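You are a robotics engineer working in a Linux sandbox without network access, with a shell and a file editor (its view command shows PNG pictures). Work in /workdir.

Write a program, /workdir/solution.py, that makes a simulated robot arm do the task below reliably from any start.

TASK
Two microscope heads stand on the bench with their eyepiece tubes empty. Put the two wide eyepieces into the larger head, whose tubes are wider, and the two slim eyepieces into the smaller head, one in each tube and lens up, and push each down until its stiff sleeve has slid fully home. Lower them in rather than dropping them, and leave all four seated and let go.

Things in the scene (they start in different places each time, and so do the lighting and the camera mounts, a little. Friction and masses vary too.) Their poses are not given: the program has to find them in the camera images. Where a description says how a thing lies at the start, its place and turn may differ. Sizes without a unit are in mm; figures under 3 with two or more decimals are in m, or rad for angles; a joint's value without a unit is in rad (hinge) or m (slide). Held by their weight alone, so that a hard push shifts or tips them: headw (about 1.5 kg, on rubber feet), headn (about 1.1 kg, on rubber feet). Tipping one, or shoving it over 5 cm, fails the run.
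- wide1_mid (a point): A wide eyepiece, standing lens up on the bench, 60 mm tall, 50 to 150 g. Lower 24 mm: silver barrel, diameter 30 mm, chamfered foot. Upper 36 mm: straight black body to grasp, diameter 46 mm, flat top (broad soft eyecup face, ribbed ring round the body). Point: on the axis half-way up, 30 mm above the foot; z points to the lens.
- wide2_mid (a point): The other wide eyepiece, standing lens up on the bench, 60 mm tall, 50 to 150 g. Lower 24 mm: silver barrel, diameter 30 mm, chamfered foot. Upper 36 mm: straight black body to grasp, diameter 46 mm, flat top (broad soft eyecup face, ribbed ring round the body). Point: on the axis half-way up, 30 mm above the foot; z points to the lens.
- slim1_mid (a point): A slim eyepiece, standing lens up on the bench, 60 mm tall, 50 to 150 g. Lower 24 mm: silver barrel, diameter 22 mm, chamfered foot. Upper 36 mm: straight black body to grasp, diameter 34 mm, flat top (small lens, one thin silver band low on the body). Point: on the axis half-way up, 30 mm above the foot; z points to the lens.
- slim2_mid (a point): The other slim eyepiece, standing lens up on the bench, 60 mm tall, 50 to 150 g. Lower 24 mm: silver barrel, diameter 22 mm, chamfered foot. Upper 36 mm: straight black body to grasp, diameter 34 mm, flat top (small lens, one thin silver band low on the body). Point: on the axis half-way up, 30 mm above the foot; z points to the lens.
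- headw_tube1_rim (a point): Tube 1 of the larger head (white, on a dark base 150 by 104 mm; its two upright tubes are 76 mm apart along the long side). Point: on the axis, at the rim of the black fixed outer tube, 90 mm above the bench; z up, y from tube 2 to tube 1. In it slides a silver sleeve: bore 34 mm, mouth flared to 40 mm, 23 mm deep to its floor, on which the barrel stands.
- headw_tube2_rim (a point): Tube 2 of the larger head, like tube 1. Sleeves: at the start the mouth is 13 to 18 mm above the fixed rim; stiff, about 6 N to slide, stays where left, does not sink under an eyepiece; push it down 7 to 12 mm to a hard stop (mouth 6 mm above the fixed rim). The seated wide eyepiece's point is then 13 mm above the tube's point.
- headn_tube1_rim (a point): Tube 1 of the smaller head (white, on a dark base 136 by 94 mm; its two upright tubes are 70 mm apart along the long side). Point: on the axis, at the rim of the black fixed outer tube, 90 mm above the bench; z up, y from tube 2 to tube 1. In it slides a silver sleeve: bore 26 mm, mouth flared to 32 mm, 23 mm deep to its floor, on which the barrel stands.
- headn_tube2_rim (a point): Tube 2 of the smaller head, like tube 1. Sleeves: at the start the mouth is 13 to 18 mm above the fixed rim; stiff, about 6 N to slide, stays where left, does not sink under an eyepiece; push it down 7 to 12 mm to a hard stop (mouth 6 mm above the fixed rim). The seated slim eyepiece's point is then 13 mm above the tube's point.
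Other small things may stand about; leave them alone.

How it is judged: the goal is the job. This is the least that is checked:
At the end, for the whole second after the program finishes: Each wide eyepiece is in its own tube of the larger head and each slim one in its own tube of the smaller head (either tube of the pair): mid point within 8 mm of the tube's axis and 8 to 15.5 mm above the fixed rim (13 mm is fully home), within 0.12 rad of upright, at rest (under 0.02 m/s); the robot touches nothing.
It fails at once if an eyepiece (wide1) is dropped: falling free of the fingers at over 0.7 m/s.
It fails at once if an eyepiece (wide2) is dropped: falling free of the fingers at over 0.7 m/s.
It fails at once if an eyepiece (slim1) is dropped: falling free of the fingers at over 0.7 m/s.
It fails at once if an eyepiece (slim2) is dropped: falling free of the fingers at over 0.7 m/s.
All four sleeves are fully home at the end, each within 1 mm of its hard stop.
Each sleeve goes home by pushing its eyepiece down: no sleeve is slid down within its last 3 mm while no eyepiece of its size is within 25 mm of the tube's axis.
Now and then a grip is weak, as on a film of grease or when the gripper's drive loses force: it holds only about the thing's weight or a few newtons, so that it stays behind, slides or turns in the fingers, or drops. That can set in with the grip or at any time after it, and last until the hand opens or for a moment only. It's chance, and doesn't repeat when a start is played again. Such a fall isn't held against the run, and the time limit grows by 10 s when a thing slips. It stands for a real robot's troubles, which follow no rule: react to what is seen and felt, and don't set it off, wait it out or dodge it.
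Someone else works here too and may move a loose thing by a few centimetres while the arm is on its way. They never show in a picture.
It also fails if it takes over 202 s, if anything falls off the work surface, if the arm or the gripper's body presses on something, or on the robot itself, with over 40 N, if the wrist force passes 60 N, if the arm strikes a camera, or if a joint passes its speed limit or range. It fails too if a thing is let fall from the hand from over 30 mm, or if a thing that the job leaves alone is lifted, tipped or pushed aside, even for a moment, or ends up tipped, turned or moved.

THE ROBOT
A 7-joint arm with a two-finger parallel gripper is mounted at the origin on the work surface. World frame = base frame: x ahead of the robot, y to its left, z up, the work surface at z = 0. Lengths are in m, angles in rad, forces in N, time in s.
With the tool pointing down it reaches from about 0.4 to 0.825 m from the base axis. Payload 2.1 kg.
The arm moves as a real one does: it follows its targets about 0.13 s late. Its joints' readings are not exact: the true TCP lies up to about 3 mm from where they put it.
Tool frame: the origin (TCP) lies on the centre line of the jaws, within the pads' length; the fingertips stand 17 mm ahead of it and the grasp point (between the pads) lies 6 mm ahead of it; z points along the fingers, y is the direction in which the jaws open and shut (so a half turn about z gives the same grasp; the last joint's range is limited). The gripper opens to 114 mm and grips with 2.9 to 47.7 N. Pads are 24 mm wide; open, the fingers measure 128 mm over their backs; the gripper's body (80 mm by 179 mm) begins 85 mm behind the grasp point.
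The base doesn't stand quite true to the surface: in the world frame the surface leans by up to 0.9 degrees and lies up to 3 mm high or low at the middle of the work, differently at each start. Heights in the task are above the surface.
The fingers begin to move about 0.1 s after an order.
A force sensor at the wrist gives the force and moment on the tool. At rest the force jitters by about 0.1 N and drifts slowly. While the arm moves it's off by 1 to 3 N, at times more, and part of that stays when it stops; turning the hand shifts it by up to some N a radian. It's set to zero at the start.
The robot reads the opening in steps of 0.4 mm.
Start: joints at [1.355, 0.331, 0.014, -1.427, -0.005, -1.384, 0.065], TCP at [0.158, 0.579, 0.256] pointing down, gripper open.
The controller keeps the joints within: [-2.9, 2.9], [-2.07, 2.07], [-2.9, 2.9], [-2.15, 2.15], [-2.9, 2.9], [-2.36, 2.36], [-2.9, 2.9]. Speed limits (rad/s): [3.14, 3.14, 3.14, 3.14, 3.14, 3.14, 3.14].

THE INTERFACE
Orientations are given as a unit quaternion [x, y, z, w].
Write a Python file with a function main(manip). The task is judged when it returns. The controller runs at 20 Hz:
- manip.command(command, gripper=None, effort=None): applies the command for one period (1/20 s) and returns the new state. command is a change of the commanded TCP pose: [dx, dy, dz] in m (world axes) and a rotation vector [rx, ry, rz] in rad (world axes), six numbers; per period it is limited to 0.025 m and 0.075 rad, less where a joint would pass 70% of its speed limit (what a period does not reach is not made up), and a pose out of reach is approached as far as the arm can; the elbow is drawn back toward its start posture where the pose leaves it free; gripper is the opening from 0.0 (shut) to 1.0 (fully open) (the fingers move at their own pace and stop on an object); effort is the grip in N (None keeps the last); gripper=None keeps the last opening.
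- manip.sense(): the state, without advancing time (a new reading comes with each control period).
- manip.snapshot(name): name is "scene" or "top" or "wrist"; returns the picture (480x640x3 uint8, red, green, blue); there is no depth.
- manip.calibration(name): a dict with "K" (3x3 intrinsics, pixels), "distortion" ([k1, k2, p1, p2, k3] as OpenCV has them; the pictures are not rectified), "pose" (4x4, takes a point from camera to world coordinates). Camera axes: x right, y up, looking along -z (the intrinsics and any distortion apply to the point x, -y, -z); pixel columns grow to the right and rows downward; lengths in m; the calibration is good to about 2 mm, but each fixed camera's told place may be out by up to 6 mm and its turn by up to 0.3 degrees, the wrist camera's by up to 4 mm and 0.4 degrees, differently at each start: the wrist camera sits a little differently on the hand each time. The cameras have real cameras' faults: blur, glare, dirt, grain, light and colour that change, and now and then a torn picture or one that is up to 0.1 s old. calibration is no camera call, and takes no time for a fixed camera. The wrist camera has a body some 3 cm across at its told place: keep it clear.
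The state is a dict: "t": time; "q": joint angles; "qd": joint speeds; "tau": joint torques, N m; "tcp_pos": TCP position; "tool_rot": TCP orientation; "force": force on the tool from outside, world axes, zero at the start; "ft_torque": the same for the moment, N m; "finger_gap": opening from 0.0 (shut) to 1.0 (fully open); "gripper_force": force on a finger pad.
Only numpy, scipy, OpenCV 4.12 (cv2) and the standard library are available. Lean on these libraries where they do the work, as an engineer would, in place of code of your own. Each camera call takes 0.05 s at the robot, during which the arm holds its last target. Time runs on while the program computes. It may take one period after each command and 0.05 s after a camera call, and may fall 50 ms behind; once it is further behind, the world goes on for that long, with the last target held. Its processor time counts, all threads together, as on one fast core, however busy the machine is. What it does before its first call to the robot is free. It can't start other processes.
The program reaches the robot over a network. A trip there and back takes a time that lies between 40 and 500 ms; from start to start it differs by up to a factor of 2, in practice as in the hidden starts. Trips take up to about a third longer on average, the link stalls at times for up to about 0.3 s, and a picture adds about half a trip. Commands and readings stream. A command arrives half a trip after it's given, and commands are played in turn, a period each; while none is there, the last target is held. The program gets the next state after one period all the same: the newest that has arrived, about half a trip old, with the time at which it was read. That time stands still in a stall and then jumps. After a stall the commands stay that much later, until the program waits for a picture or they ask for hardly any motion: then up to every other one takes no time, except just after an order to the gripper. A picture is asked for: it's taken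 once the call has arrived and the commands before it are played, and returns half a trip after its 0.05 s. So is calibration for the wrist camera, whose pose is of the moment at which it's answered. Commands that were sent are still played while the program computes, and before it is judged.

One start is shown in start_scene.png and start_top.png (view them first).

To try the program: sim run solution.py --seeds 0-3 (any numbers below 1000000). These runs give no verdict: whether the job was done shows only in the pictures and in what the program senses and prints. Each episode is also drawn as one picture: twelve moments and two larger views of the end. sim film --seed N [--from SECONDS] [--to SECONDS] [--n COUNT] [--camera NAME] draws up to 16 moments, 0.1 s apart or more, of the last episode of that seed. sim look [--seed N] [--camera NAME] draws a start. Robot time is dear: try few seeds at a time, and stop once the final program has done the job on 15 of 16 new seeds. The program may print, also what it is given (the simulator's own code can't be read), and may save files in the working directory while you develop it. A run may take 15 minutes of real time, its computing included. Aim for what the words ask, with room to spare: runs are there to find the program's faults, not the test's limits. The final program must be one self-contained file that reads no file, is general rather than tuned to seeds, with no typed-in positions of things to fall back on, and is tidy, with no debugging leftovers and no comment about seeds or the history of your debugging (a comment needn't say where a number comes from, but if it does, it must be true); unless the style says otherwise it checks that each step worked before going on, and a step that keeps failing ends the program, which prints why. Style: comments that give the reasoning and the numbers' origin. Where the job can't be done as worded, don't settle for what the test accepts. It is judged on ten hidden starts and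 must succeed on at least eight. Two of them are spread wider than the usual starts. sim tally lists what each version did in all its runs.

View /workdir/start_scene.png

View /workdir/start_top.png

```bash
cd /workdir; ls -la; sim --help; sim run --help; sim look --help; sim film --help; nproc; python3 -V
```

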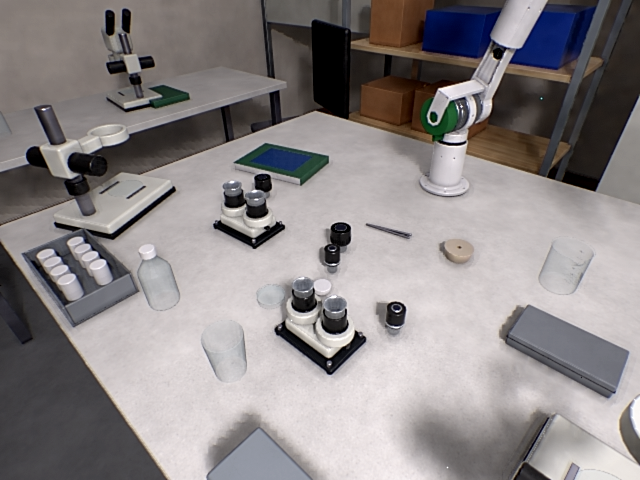

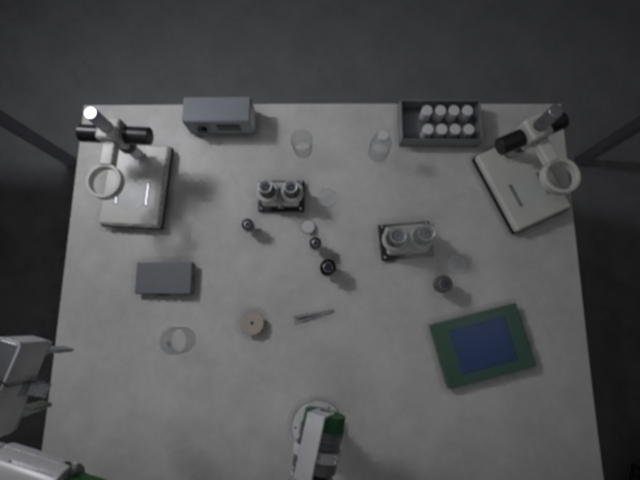

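```text
total 692
drwxr-xr-x  3 agent agent   4096 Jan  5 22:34 .
drwxr-xr-x 23 root  root    4096 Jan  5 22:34 ..
drwxr-xr-x  2 agent agent   4096 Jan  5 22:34 pics
-rw-r--r--  1 agent agent 412000 Jan  1  1970 start_scene.png
-rw-r--r--  1 agent agent 279084 Jan  1  1970 start_top.png
usage: sim [-h] {run,look,film,tally} ...

positional arguments:
  {run,look,film,tally}

options:
  -h, --help            show this help message and exit
usage: sim run [-h] [--seeds SEEDS] [--film] program

positional arguments:
  program

options:
  -h, --help     show this help message and exit
  --seeds SEEDS
  --film
usage: sim look [-h] [--seed SEED] [--camera CAMERA]

options:
  -h, --help       show this help message and exit
  --seed SEED
  --camera CAMERA
usage: sim film [-h] [--seed SEED] [--from START] [--to STOP] [--n N]
                [--camera CAMERA]

options:
  -h, --help       show this help message and exit
  --seed SEED
  --from START
  --to STOP
  --n N
  --camera CAMERA
4
Python 3.13.15
```

```bash
cd /workdir; for s in 0 1 2 3 4 5; do sim look --seed $s --camera top;  sim look --seed $s --camera scene; done; sim look --seed 0 --camera wrist; ls pics; sim tally
```

```text
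picture: /workdir/pics/look_1.png
picture: /workdir/pics/look_2.png
picture: /workdir/pics/look_3.png
picture: /workdir/pics/look_4.png
picture: /workdir/pics/look_5.png
picture: /workdir/pics/look_6.png
picture: /workdir/pics/look_7.png
picture: /workdir/pics/look_8.png
picture: /workdir/pics/look_9.png
picture: /workdir/pics/look_10.png
picture: /workdir/pics/look_11.png
picture: /workdir/pics/look_12.png
picture: /workdir/pics/look_13.png
look_1.png
look_10.png
look_11.png
look_12.png
look_13.png
look_2.png
look_3.png
look_4.png
look_5.png
look_6.png
look_7.png
look_8.png
look_9.png
no runs yet
```

```bash
cd /workdir; python3 -c "
import cv2,numpy as np
I=[cv2.imread(f'pics/look_{i}.png') for i in range(1,14)]
print([i.shape for i in I])
cv2.imwrite('m1.png',np.vstack([np.hstack(I[0:6:2]),np.hstack(I[6:12:2])]))
cv2.imwrite('m2.png',np.vstack([np.hstack(I[1:6:2]),np.hstack(I[7:12:2])]))
"
```

View /workdir/m1.png

View /workdir/m2.png

View /workdir/pics/look_13.png

```text
[(480, 640, 3), (480, 640, 3), (480, 640, 3), (480, 640, 3), (480, 640, 3), (480, 640, 3), (480, 640, 3), (480, 640, 3), (480, 640, 3), (480, 640, 3), (480, 640, 3), (480, 640, 3), (480, 640, 3)]
```

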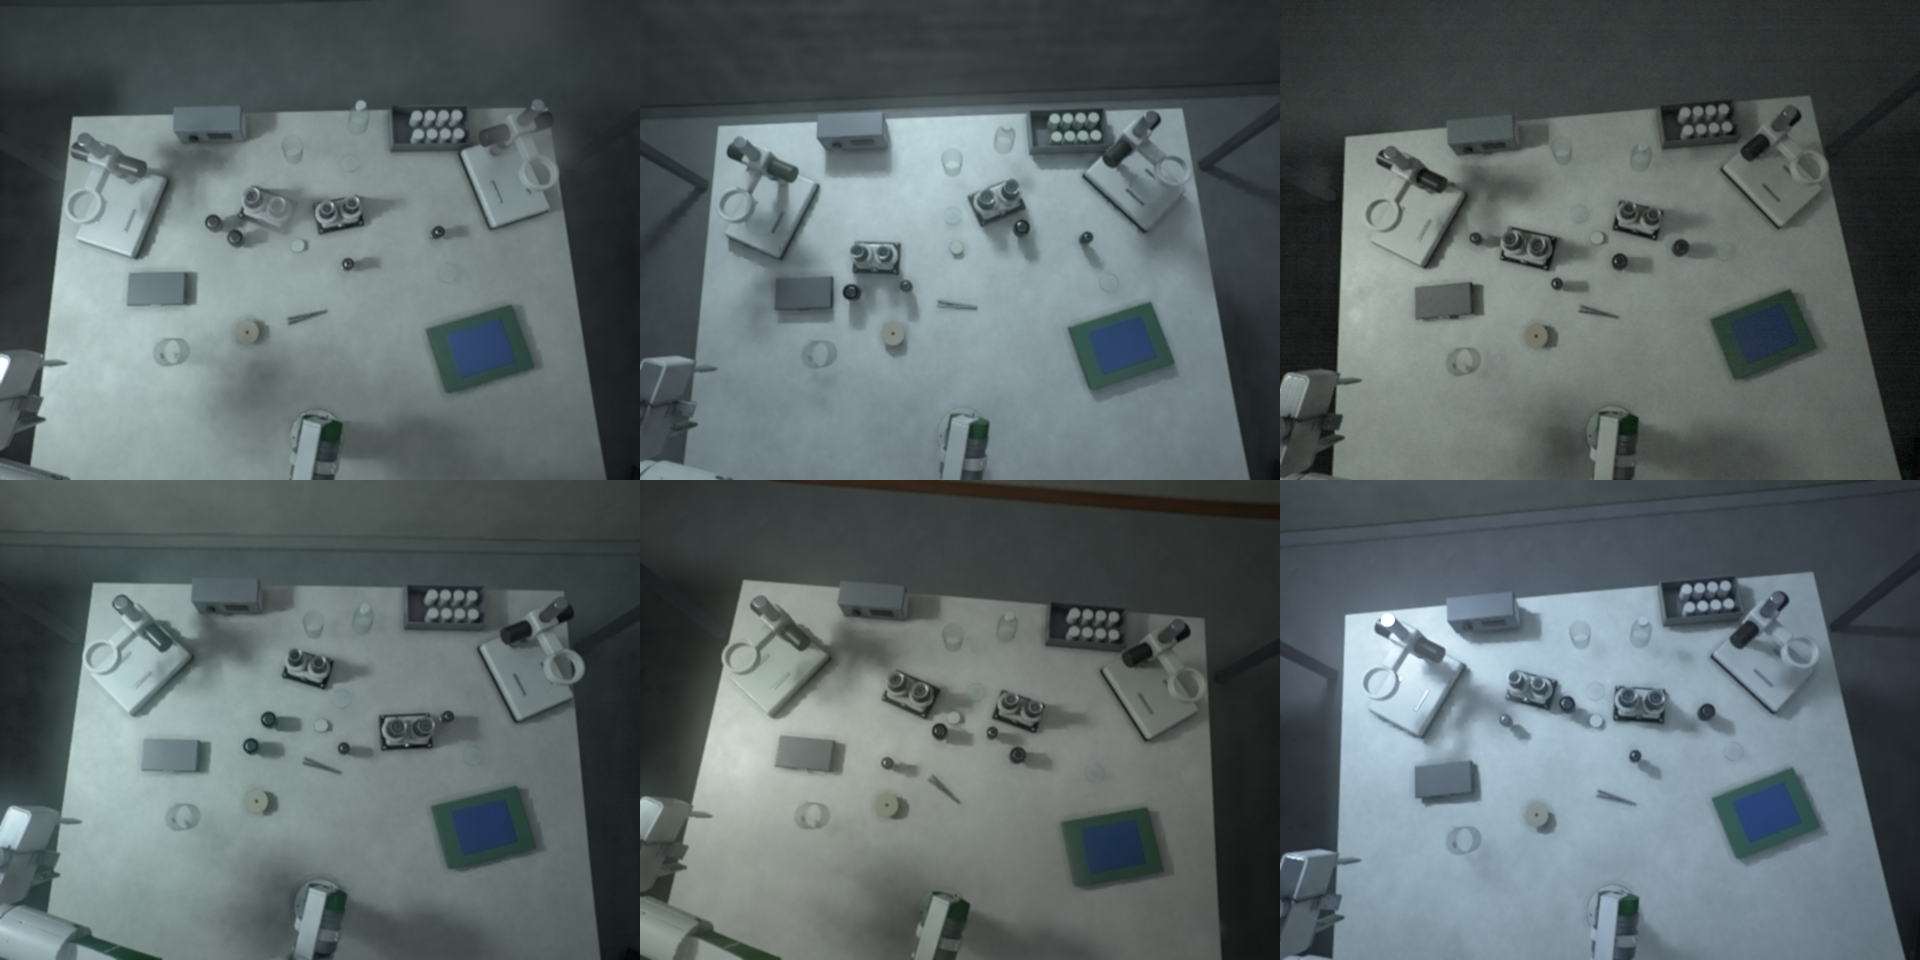

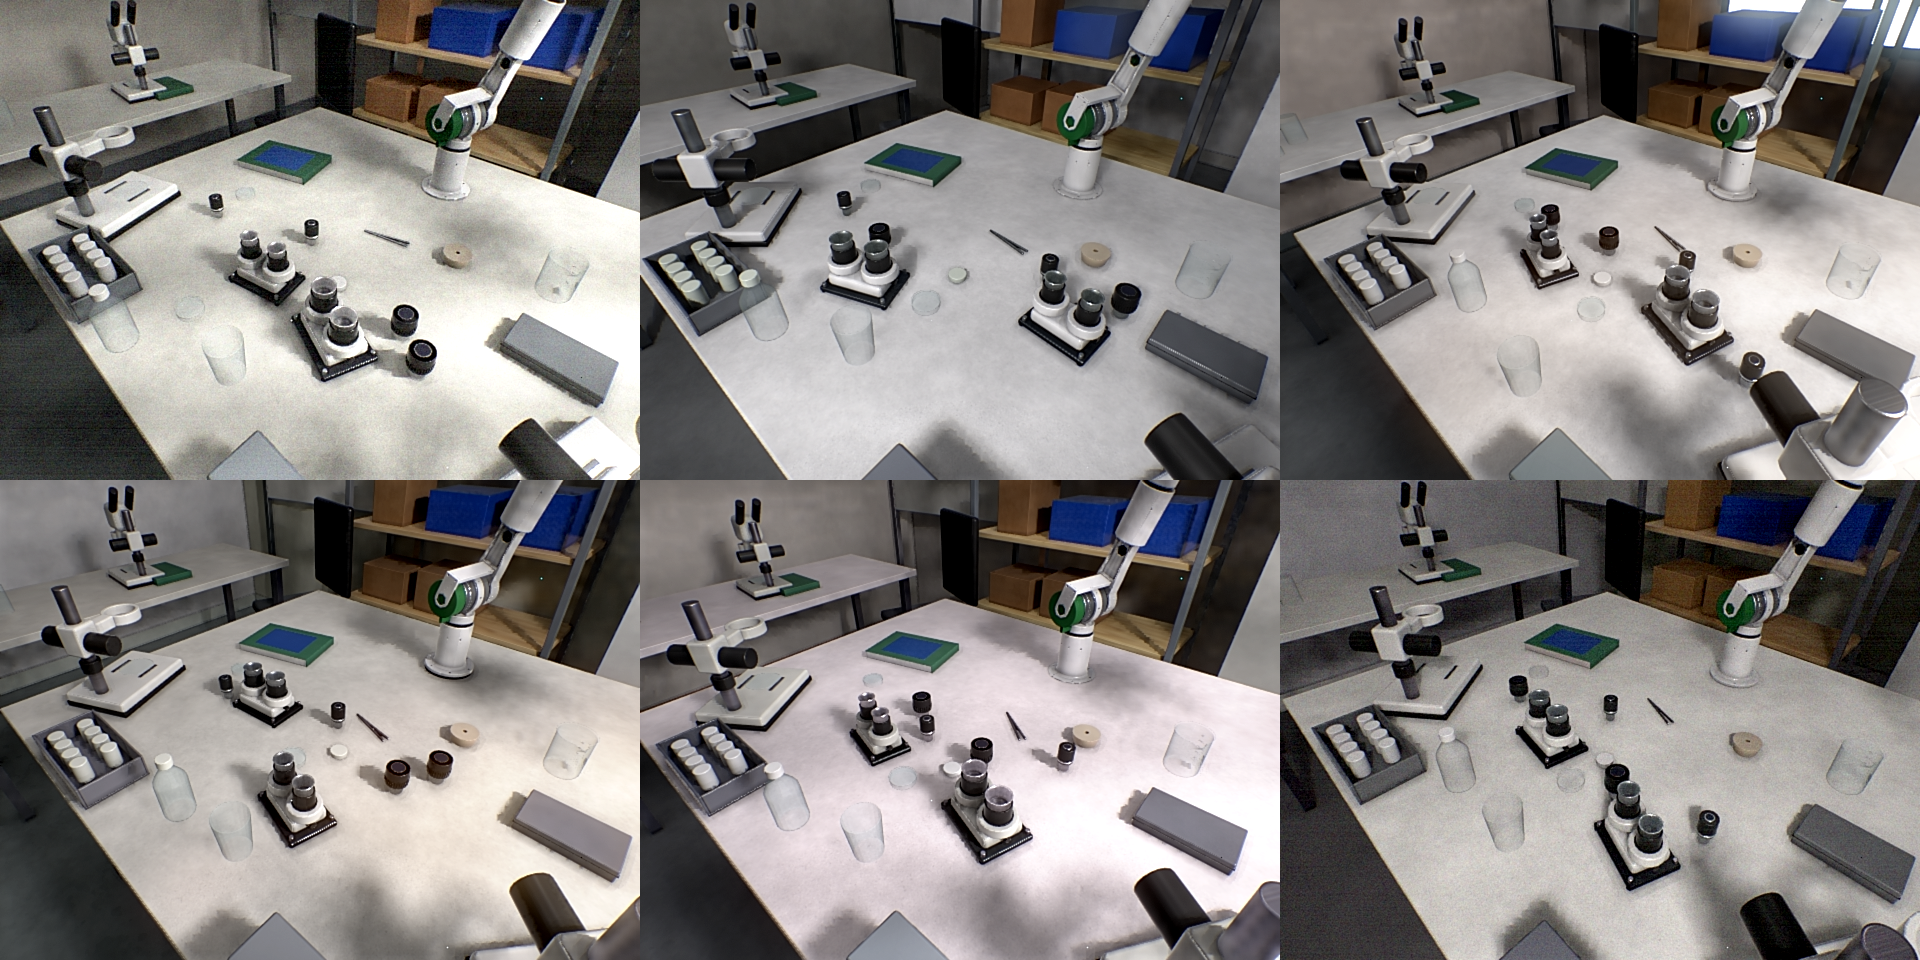

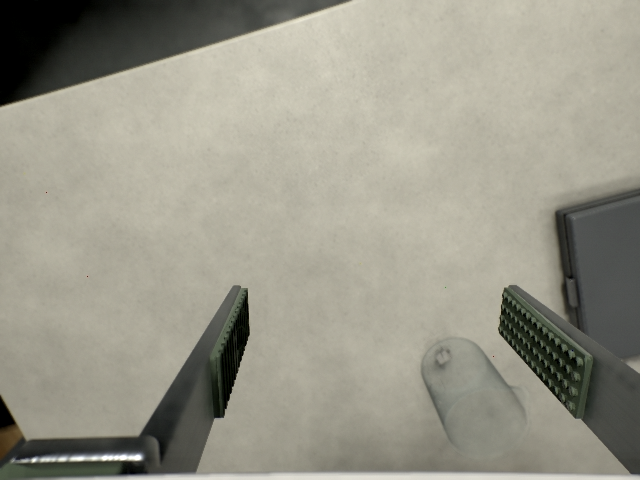

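```bash
cd /workdir; mkdir -p d; cat > p0.py <<'E'
import numpy as np, pickle, time
from scipy.spatial.transform import Rotation as R
np.set_printoptions(precision=4,suppress=True,linewidth=150)
def main(m):
    s=m.sense(); print(s)
    D={}
    for n in ['top','scene','wrist']:
        c=m.calibration(n); print(n,c); D[n]=([m.snapshot(n) for _ in range(2)],c); print(m.sense()['t'])
    T=np.eye(4);T[:3,:3]=R.from_quat(s['tool_rot']).as_matrix();T[:3,3]=s['tcp_pos']
    print(T);print(np.linalg.inv(T)@np.array(c['pose']))
    pickle.dump((D,s),open('d/p0_%d.pkl'%(abs(D['top'][1]['pose'][0][3])*1e6),'wb'))
E
sim run p0.py --seeds 0-1; ls d pics
```

```text
seed 0: ran (5.03 s)
  peaks (forces smoothed over 0.04 s; joint_speed as a share of its limit): {'wrist_N': 0.18, 'joint_speed': 0.0}
  printed:
    {'t': 0.0, 'q': array([ 1.3556,  0.3347,  0.0173, -1.4315, -0.0046, -1.3803,  0.0669]), 'qd': array([-0.0035,  0.0025, -0.0019, -0.0043,  0.0027,  0.0029, -0.0001]), 'tau': array([ -0.0261, -19.3077,  -0.9744,  10.0566,  -0.5848,  -0.0363,   0.0082]), 'tcp_pos': array([0.1561, 0.5791, 0.2511]), 'tool_rot': array([ 0.7943,  0.6075, -0.0022,  0.0012]), 'force': array([0., 0., 0.]), 'ft_torque': array([-0.0015, -0.001 , -0.0023]), 'gripper_force': 0.0, 'finger_gap': 1.0014091949973578}
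    top {'K': array([[426.4267,   0.    , 319.5   ],
           [  0.    , 426.4267, 239.5   ],
           [  0.    ,   0.    ,   1.    ]]), 'distortion': array([-0.05,  0.06,  0.  ,  0.  ,  0.  ]), 'pose': array([[-0.0247,  0.9758, -0.2172,  0.2702],
           [-0.9996, -0.0264, -0.005 , -0.025 ],
           [-0.0106,  0.217 ,  0.9761,  1.2136],
           [ 0.    ,  0.    ,  0.    ,  1.    ]])}
    0.95
    scene {'K': array([[390.7 ,   0.  , 324.14],
           [  0.  , 390.15, 242.49],
           [  0.  ,   0.  ,   1.  ]]), 'distortion': array([-0.0551,  0.0623, -0.0006,  0.0009, -0.0206]), 'pose': array([[-0.6848, -0.4441,  0.5777,  0.9625],
           [ 0.7286, -0.4334,  0.5305,  0.4162],
           [ 0.0148,  0.7842,  0.6203,  0.5816],
           [ 0.    ,  0.    ,  0.    ,  1.    ]])}
    2.0667
    wrist {'K': array([[422.1333,   0.    , 316.5667],
           [  0.    , 422.1333, 239.6333],
           [  0.    ,   0.    ,   1.    ]]), 'distortion': array([0.043, 0.   , 0.   , 0.   , 0.   ]), 'pose': array([[ 0.9653,  0.2511,  0.072 ,  0.1532],
           [-0.2612,  0.9287,  0.2632,  0.6646],
           [-0.0008, -0.2729,  0.962 ,  0.413 ],
           [ 0.    ,  0.    ,  0.    ,  1.    ]])}
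    3.55
    [[ 0.2619  0.9651 -0.0021  0.1561]
     [ 0.9651 -0.2619 -0.0046  0.5791]
     [-0.005  -0.0009 -1.      0.2511]
     [ 0.      0.      0.      1.    ]]
    [[ 0.0007  0.9634  0.2681  0.0809]
     [ 1.     -0.0006 -0.0003 -0.0253]
     [-0.0001  0.2681 -0.9634 -0.1623]
     [ 0.      0.      0.      1.    ]]
seed 1: ran (5.19 s)
  peaks (forces smoothed over 0.04 s; joint_speed as a share of its limit): {'wrist_N': 0.28, 'joint_speed': 0.01}
  printed:
    {'t': 0.0, 'q': array([ 1.3564,  0.3348,  0.0174, -1.4273, -0.0001, -1.3803,  0.0673]), 'qd': array([-0.0004,  0.0005,  0.0044,  0.0031, -0.004 ,  0.0024,  0.0008]), 'tau': array([ -0.2466, -19.0872,  -1.1126,  12.5131,  -0.4273,  -0.0064,   0.0203]), 'tcp_pos': array([0.1545, 0.5811, 0.2527]), 'tool_rot': array([ 0.7944,  0.6074, -0.0021, -0.0019]), 'force': array([0., 0., 0.]), 'ft_torque': array([ 0.0022, -0.0051,  0.0015]), 'gripper_force': 0.0, 'finger_gap': 1.0014091949973578}
    top {'K': array([[426.4267,   0.    , 319.5   ],
           [  0.    , 426.4267, 239.5   ],
           [  0.    ,   0.    ,   1.    ]]), 'distortion': array([-0.05,  0.06,  0.  ,  0.  ,  0.  ]), 'pose': array([[-0.0393,  0.9763, -0.2129,  0.2677],
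           [-0.9992, -0.0402,  0.0001, -0.0032],
           [-0.0084,  0.2128,  0.9771,  1.235 ],
           [ 0.    ,  0.    ,  0.    ,  1.    ]])}
    1.0
    scene {'K': array([[390.7 ,   0.  , 324.14],
           [  0.  , 390.15, 242.49],
           [  0.  ,   0.  ,   1.  ]]), 'distortion': array([-0.0551,  0.0623, -0.0006,  0.0009, -0.0206]), 'pose': array([[-0.6543, -0.4414,  0.6141,  0.9718],
           [ 0.7561, -0.3972,  0.5201,  0.4   ],
           [ 0.0144,  0.8046,  0.5936,  0.531 ],
           [ 0.    ,  0.    ,  0.    ,  1.    ]])}
    2.175
    wrist {'K': array([[422.1333,   0.    , 316.5667],
           [  0.    , 422.1333, 239.6333],
           [  0.    ,   0.    ,   1.    ]]), 'distortion': array([0.043, 0.   , 0.   , 0.   , 0.   ]), 'pose': array([[ 0.9653,  0.2501,  0.0756,  0.152 ],
           [-0.2612,  0.93  ,  0.2584,  0.6659],
           [-0.0056, -0.2692,  0.9631,  0.4151],
           [ 0.    ,  0.    ,  0.    ,  1.    ]])}
    3.7083
    [[ 0.2622  0.965  -0.0057  0.1545]
     [ 0.965  -0.2622  0.0004  0.5811]
     [-0.0011 -0.0056 -1.      0.2527]
     [ 0.      0.      0.      1.    ]]
    [[ 0.001   0.9634  0.2682  0.0809]
     [ 1.     -0.001  -0.0002 -0.0256]
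     [ 0.0001  0.2682 -0.9634 -0.1623]
     [ 0.      0.      0.      1.    ]]
2 run
d:
p0_267748.pkl
p0_270240.pkl

pics:
look_1.png
look_10.png
look_11.png
look_12.png
look_13.png
look_2.png
look_3.png
look_4.png
look_5.png
look_6.png
look_7.png
look_8.png
look_9.png
```

```bash
cd /workdir; cat > p1.py <<'E'
import numpy as np, pickle, time
from scipy.spatial.transform import Rotation as R
np.set_printoptions(precision=4,suppress=True,linewidth=150)
def down(y): return R.from_euler('z',y)*R.from_euler('x',np.pi)
class A:
    def __init__(s,m):
        s.m=m; s.s=m.sense(); s.p=s.s['tcp_pos'].copy(); s.r=R.from_quat(s.s['tool_rot']); s.log=[]; s.pics=[]
    def step(s,p,r,**k):
        s.s=s.m.command(np.r_[p-s.p,(r*s.r.inv()).as_rotvec()],**k); s.p=np.array(p); s.r=r; s.log.append((s.s,s.p,r.as_quat()))
    def wait(s,n,**k):
        for i in range(n): s.step(s.p,s.r,**k)
    def go(s,p,r,v=.3):
        p=np.array(p);p0,r0=s.p,s.r; w=(r*r0.inv()).as_rotvec()
        n=int(max(np.linalg.norm(p-p0)/v,np.linalg.norm(w)/1.2,.3)*1.57*20)+1
        for i in range(1,n+1):
            u=.5-.5*np.cos(np.pi*i/n); s.step(p0+u*(p-p0),R.from_rotvec(w*u)*r0)
    def snap(s,n='wrist'):
        s.wait(8); im=s.m.snapshot(n); s1=s.m.sense(); c=s.m.calibration(n); s.s=s.m.sense(); s.pics.append((n,im,c,s.s))
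        print(n,s1['t'],s.s['t'],(s1['tcp_pos']-s.p)*1e3,(s.s['tcp_pos']-s.p)*1e3,(R.from_quat(s.s['tool_rot'])*s.r.inv()).as_rotvec(),s.s['q'],s.s['force'])
def main(m):
    a=A(m); a.snap('top'); a.snap('scene')
    for p,y in [((.5,.22,.3),0),((.5,0,.3),0),((.5,-.22,.3),0),((.55,-.2,.17),0),((.55,-.1,.17),0),((.55,0,.17),0),((.55,.1,.17),0),((.55,.2,.17),0),((.55,.15,.17),1.4),((.55,.15,.17),-1.4)]:
        a.go(p,down(y)); a.snap()
    pickle.dump((a.pics,a.log),open('d/p1_%d.pkl'%(abs(a.pics[0][2]['pose'][0][3])*1e6),'wb'))
E
sim run p1.py --seeds 0-1; python3 -c "
import cv2,numpy as np,pickle
P,L=pickle.load(open('d/p1_270240.pkl','rb'))
I=[p[1][...,::-1] for p in P[2:]]
cv2.imwrite('m1.png',np.vstack([np.hstack(I[0:3]),np.hstack(I[4:7]),np.hstack(I[7:10])]))"
```

View /workdir/m1.png

```text
seed 0: ran (30.32 s)
  peaks (forces smoothed over 0.04 s; joint_speed as a share of its limit): {'wrist_N': 1.74, 'joint_speed': 0.39}
  printed:
    top 0.825 0.825 [ 0.0229  0.0019 -0.0309] [ 0.0229  0.0019 -0.0309] [-0.     -0.0001 -0.    ] [ 1.3556  0.3348  0.0173 -1.4315 -0.0046 -1.3803  0.0669] [-0.2361 -0.1088 -0.2356]
    scene 1.8083 1.8083 [ 0.0231  0.0025 -0.0097] [ 0.0231  0.0025 -0.0097] [ 0.     -0.0001  0.0001] [ 1.3556  0.3347  0.0173 -1.4315 -0.0046 -1.3803  0.0669] [ 0.0842  0.0316 -0.2047]
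    wrist 5.4333 5.7833 [2.5646 0.9445 5.0082] [ 2.1339 -0.2753  4.6046] [-0.0009 -0.0051 -0.0019] [ 0.6877  0.2515 -0.2579 -1.4392  0.061  -1.4549  0.4327] [ 1.4437 -1.7911 -0.1646]
    wrist 7.9667 8.3 [2.2638 0.6072 4.5031] [ 2.2773 -0.2479  4.4767] [-0.0009 -0.0056 -0.0017] [ 0.3143  0.1537 -0.2727 -1.5521  0.0405 -1.4359  0.0411] [ 1.5744 -1.5472 -0.1168]
    wrist 10.5 10.8333 [3.2464 0.3891 4.2763] [ 2.6489 -0.3994  5.1534] [-0.0013 -0.0061 -0.0016] [-0.1431  0.251  -0.2545 -1.4379  0.0641 -1.4545 -0.3954] [ 1.1872 -1.6871 -0.0734]
    wrist 12.5667 12.9167 [ 2.0816 -0.3945  3.6409] [ 2.0728 -0.3257  3.5633] [-0.0007 -0.0037 -0.0019] [-0.1721  0.3793 -0.1491 -1.5625  0.0596 -1.2005 -0.3302] [ 1.4793 -1.5368 -0.1672]
    wrist 14.4583 14.7917 [ 1.9991 -0.0394  4.44  ] [ 2.0577 -0.3118  4.4772] [-0.0009 -0.005  -0.0024] [-0.0435  0.314  -0.0878 -1.6432  0.029  -1.1806 -0.1355] [ 1.2565 -1.7639 -0.2075]
    wrist 16.325 16.6667 [ 2.2791 -0.4357  4.4987] [ 2.1574 -0.0887  4.4902] [-0.0008 -0.0052 -0.0015] [ 0.0947  0.2868 -0.0334 -1.6757  0.009  -1.1741  0.0607] [ 1.3558 -1.4544 -0.1192]
    wrist 18.1917 18.5167 [ 2.0623 -0.5715  4.4428] [ 2.0918 -0.339   4.4493] [-0.0009 -0.005  -0.002 ] [ 0.2362  0.2972  0.0118 -1.6599 -0.0061 -1.1799  0.2518] [ 1.5037 -1.7462  0.0196]
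    wrist 20.0417 20.4 [ 2.1864 -0.5429  4.5115] [ 2.1037 -0.3184  4.4983] [-0.0009 -0.0051 -0.002 ] [ 0.3741  0.343   0.0483 -1.5961 -0.0206 -1.1987  0.429 ] [ 1.2565 -1.6325 -0.0952]
    wrist 23.2333 23.5583 [ 1.9088 -0.4777  4.3514] [ 1.8714 -0.3541  4.3743] [ 0.0047 -0.0014 -0.0012] [ 0.2271  0.3035  0.1254 -1.6481 -0.036  -1.1895 -1.0387] [-0.2471  0.1621 -0.0387]
    wrist 28.4167 28.8417 [ 2.3392 -0.2912  4.6034] [ 2.091  -0.3453  4.5088] [-0.0052  0.0001 -0.0021] [ 0.4837  0.3614 -0.196  -1.5911  0.0687 -1.1979  1.677 ] [ 0.2211 -3.2758 -0.2056]
seed 1: ran (30.67 s)
  peaks (forces smoothed over 0.04 s; joint_speed as a share of its limit): {'wrist_N': 1.82, 'joint_speed': 0.38}
  printed:
    top 0.8333 0.8333 [-0.2667  0.0649  0.0197] [-0.2667  0.0649  0.0197] [0.     0.0001 0.0004] [ 1.3567  0.3347  0.0174 -1.4273  0.0001 -1.3803  0.0673] [-0.336   0.2735 -0.0086]
    scene 1.8 1.8 [-0.2538  0.0625 -0.0037] [-0.2538  0.0625 -0.0037] [-0.      0.0001  0.0004] [ 1.3567  0.3348  0.0174 -1.4273  0.     -1.3803  0.0673] [-0.1508  0.2189  0.4003]
    wrist 5.5083 5.8583 [ 4.0868 -1.2555  3.3119] [ 3.6875 -2.3802  2.9289] [-0.0056 -0.0012 -0.0016] [ 0.6833  0.2571 -0.2578 -1.4365  0.0596 -1.4577  0.4284] [-1.6245  0.0266  0.0242]
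    wrist 8.0833 8.4417 [ 3.5511 -1.9597  2.8039] [ 3.6459 -2.3307  2.8009] [-0.0056 -0.0012 -0.0013] [ 0.3099  0.16   -0.271  -1.5492  0.0374 -1.4372  0.0386] [-1.6165  0.1872  0.182 ]
    wrist 10.6583 11.0167 [ 4.7123 -2.3525  2.6146] [ 3.9835 -2.3567  3.4545] [-0.0058 -0.0016 -0.0012] [-0.1458  0.2568 -0.2514 -1.4349  0.0589 -1.4541 -0.3947] [-1.4177  0.1539  0.0458]
    wrist 12.7417 13.1667 [ 3.1449 -3.411   1.9401] [ 3.2852 -3.1549  2.0746] [-0.0053  0.0001 -0.003 ] [-0.1751  0.3855 -0.1471 -1.5577  0.0537 -1.2011 -0.3279] [-1.7449  0.4317  0.4422]
    wrist 14.725 15.0833 [ 3.5128 -2.2843  2.7953] [ 3.5978 -2.4674  2.8107] [-0.0056 -0.0011 -0.0022] [-0.045   0.3208 -0.087  -1.6385  0.0238 -1.1817 -0.1344] [-1.5629  0.0926  0.0538]
    wrist 16.6417 17.0 [ 3.9054 -2.0869  2.7786] [ 3.7008 -2.5361  2.8291] [-0.0057 -0.0014 -0.0016] [ 0.093   0.2937 -0.0338 -1.671   0.0043 -1.1761  0.0606] [-1.6719  0.0894  0.1919]
    wrist 18.5667 18.9417 [ 3.701  -2.6054  2.7456] [ 3.6643 -2.3624  2.7834] [-0.0056 -0.0012 -0.0016] [ 0.2346  0.3038  0.0112 -1.6553 -0.0098 -1.1827  0.2506] [-1.5622 -0.2434  0.1168]
    wrist 20.5167 20.8833 [ 3.7741 -2.6015  2.846 ] [ 3.685  -2.4055  2.8337] [-0.0056 -0.0013 -0.0017] [ 0.3721  0.3492  0.0475 -1.5917 -0.0235 -1.2023  0.4268] [-1.655  -0.2367 -0.0841]
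    wrist 23.75 24.1167 [ 3.3091 -2.5221  2.6996] [ 3.4052 -2.4543  2.6939] [ 0.0001 -0.0053 -0.0009] [ 0.2262  0.3051  0.125  -1.6505 -0.0423 -1.1835 -1.0378] [ 0.331   0.2596 -0.1318]
    wrist 28.8417 29.2 [ 3.7812 -2.4125  2.9112] [ 3.5774 -2.4507  2.8189] [-0.0023  0.0056 -0.0018] [ 0.476   0.3674 -0.1959 -1.5865  0.0744 -1.201   1.6674] [-1.6321  1.8234 -0.1099]
seed 0 drawn, picture: /workdir/pics/film_4_0.png
seed 1 drawn, picture: /workdir/pics/film_4_1.png
2 run
```

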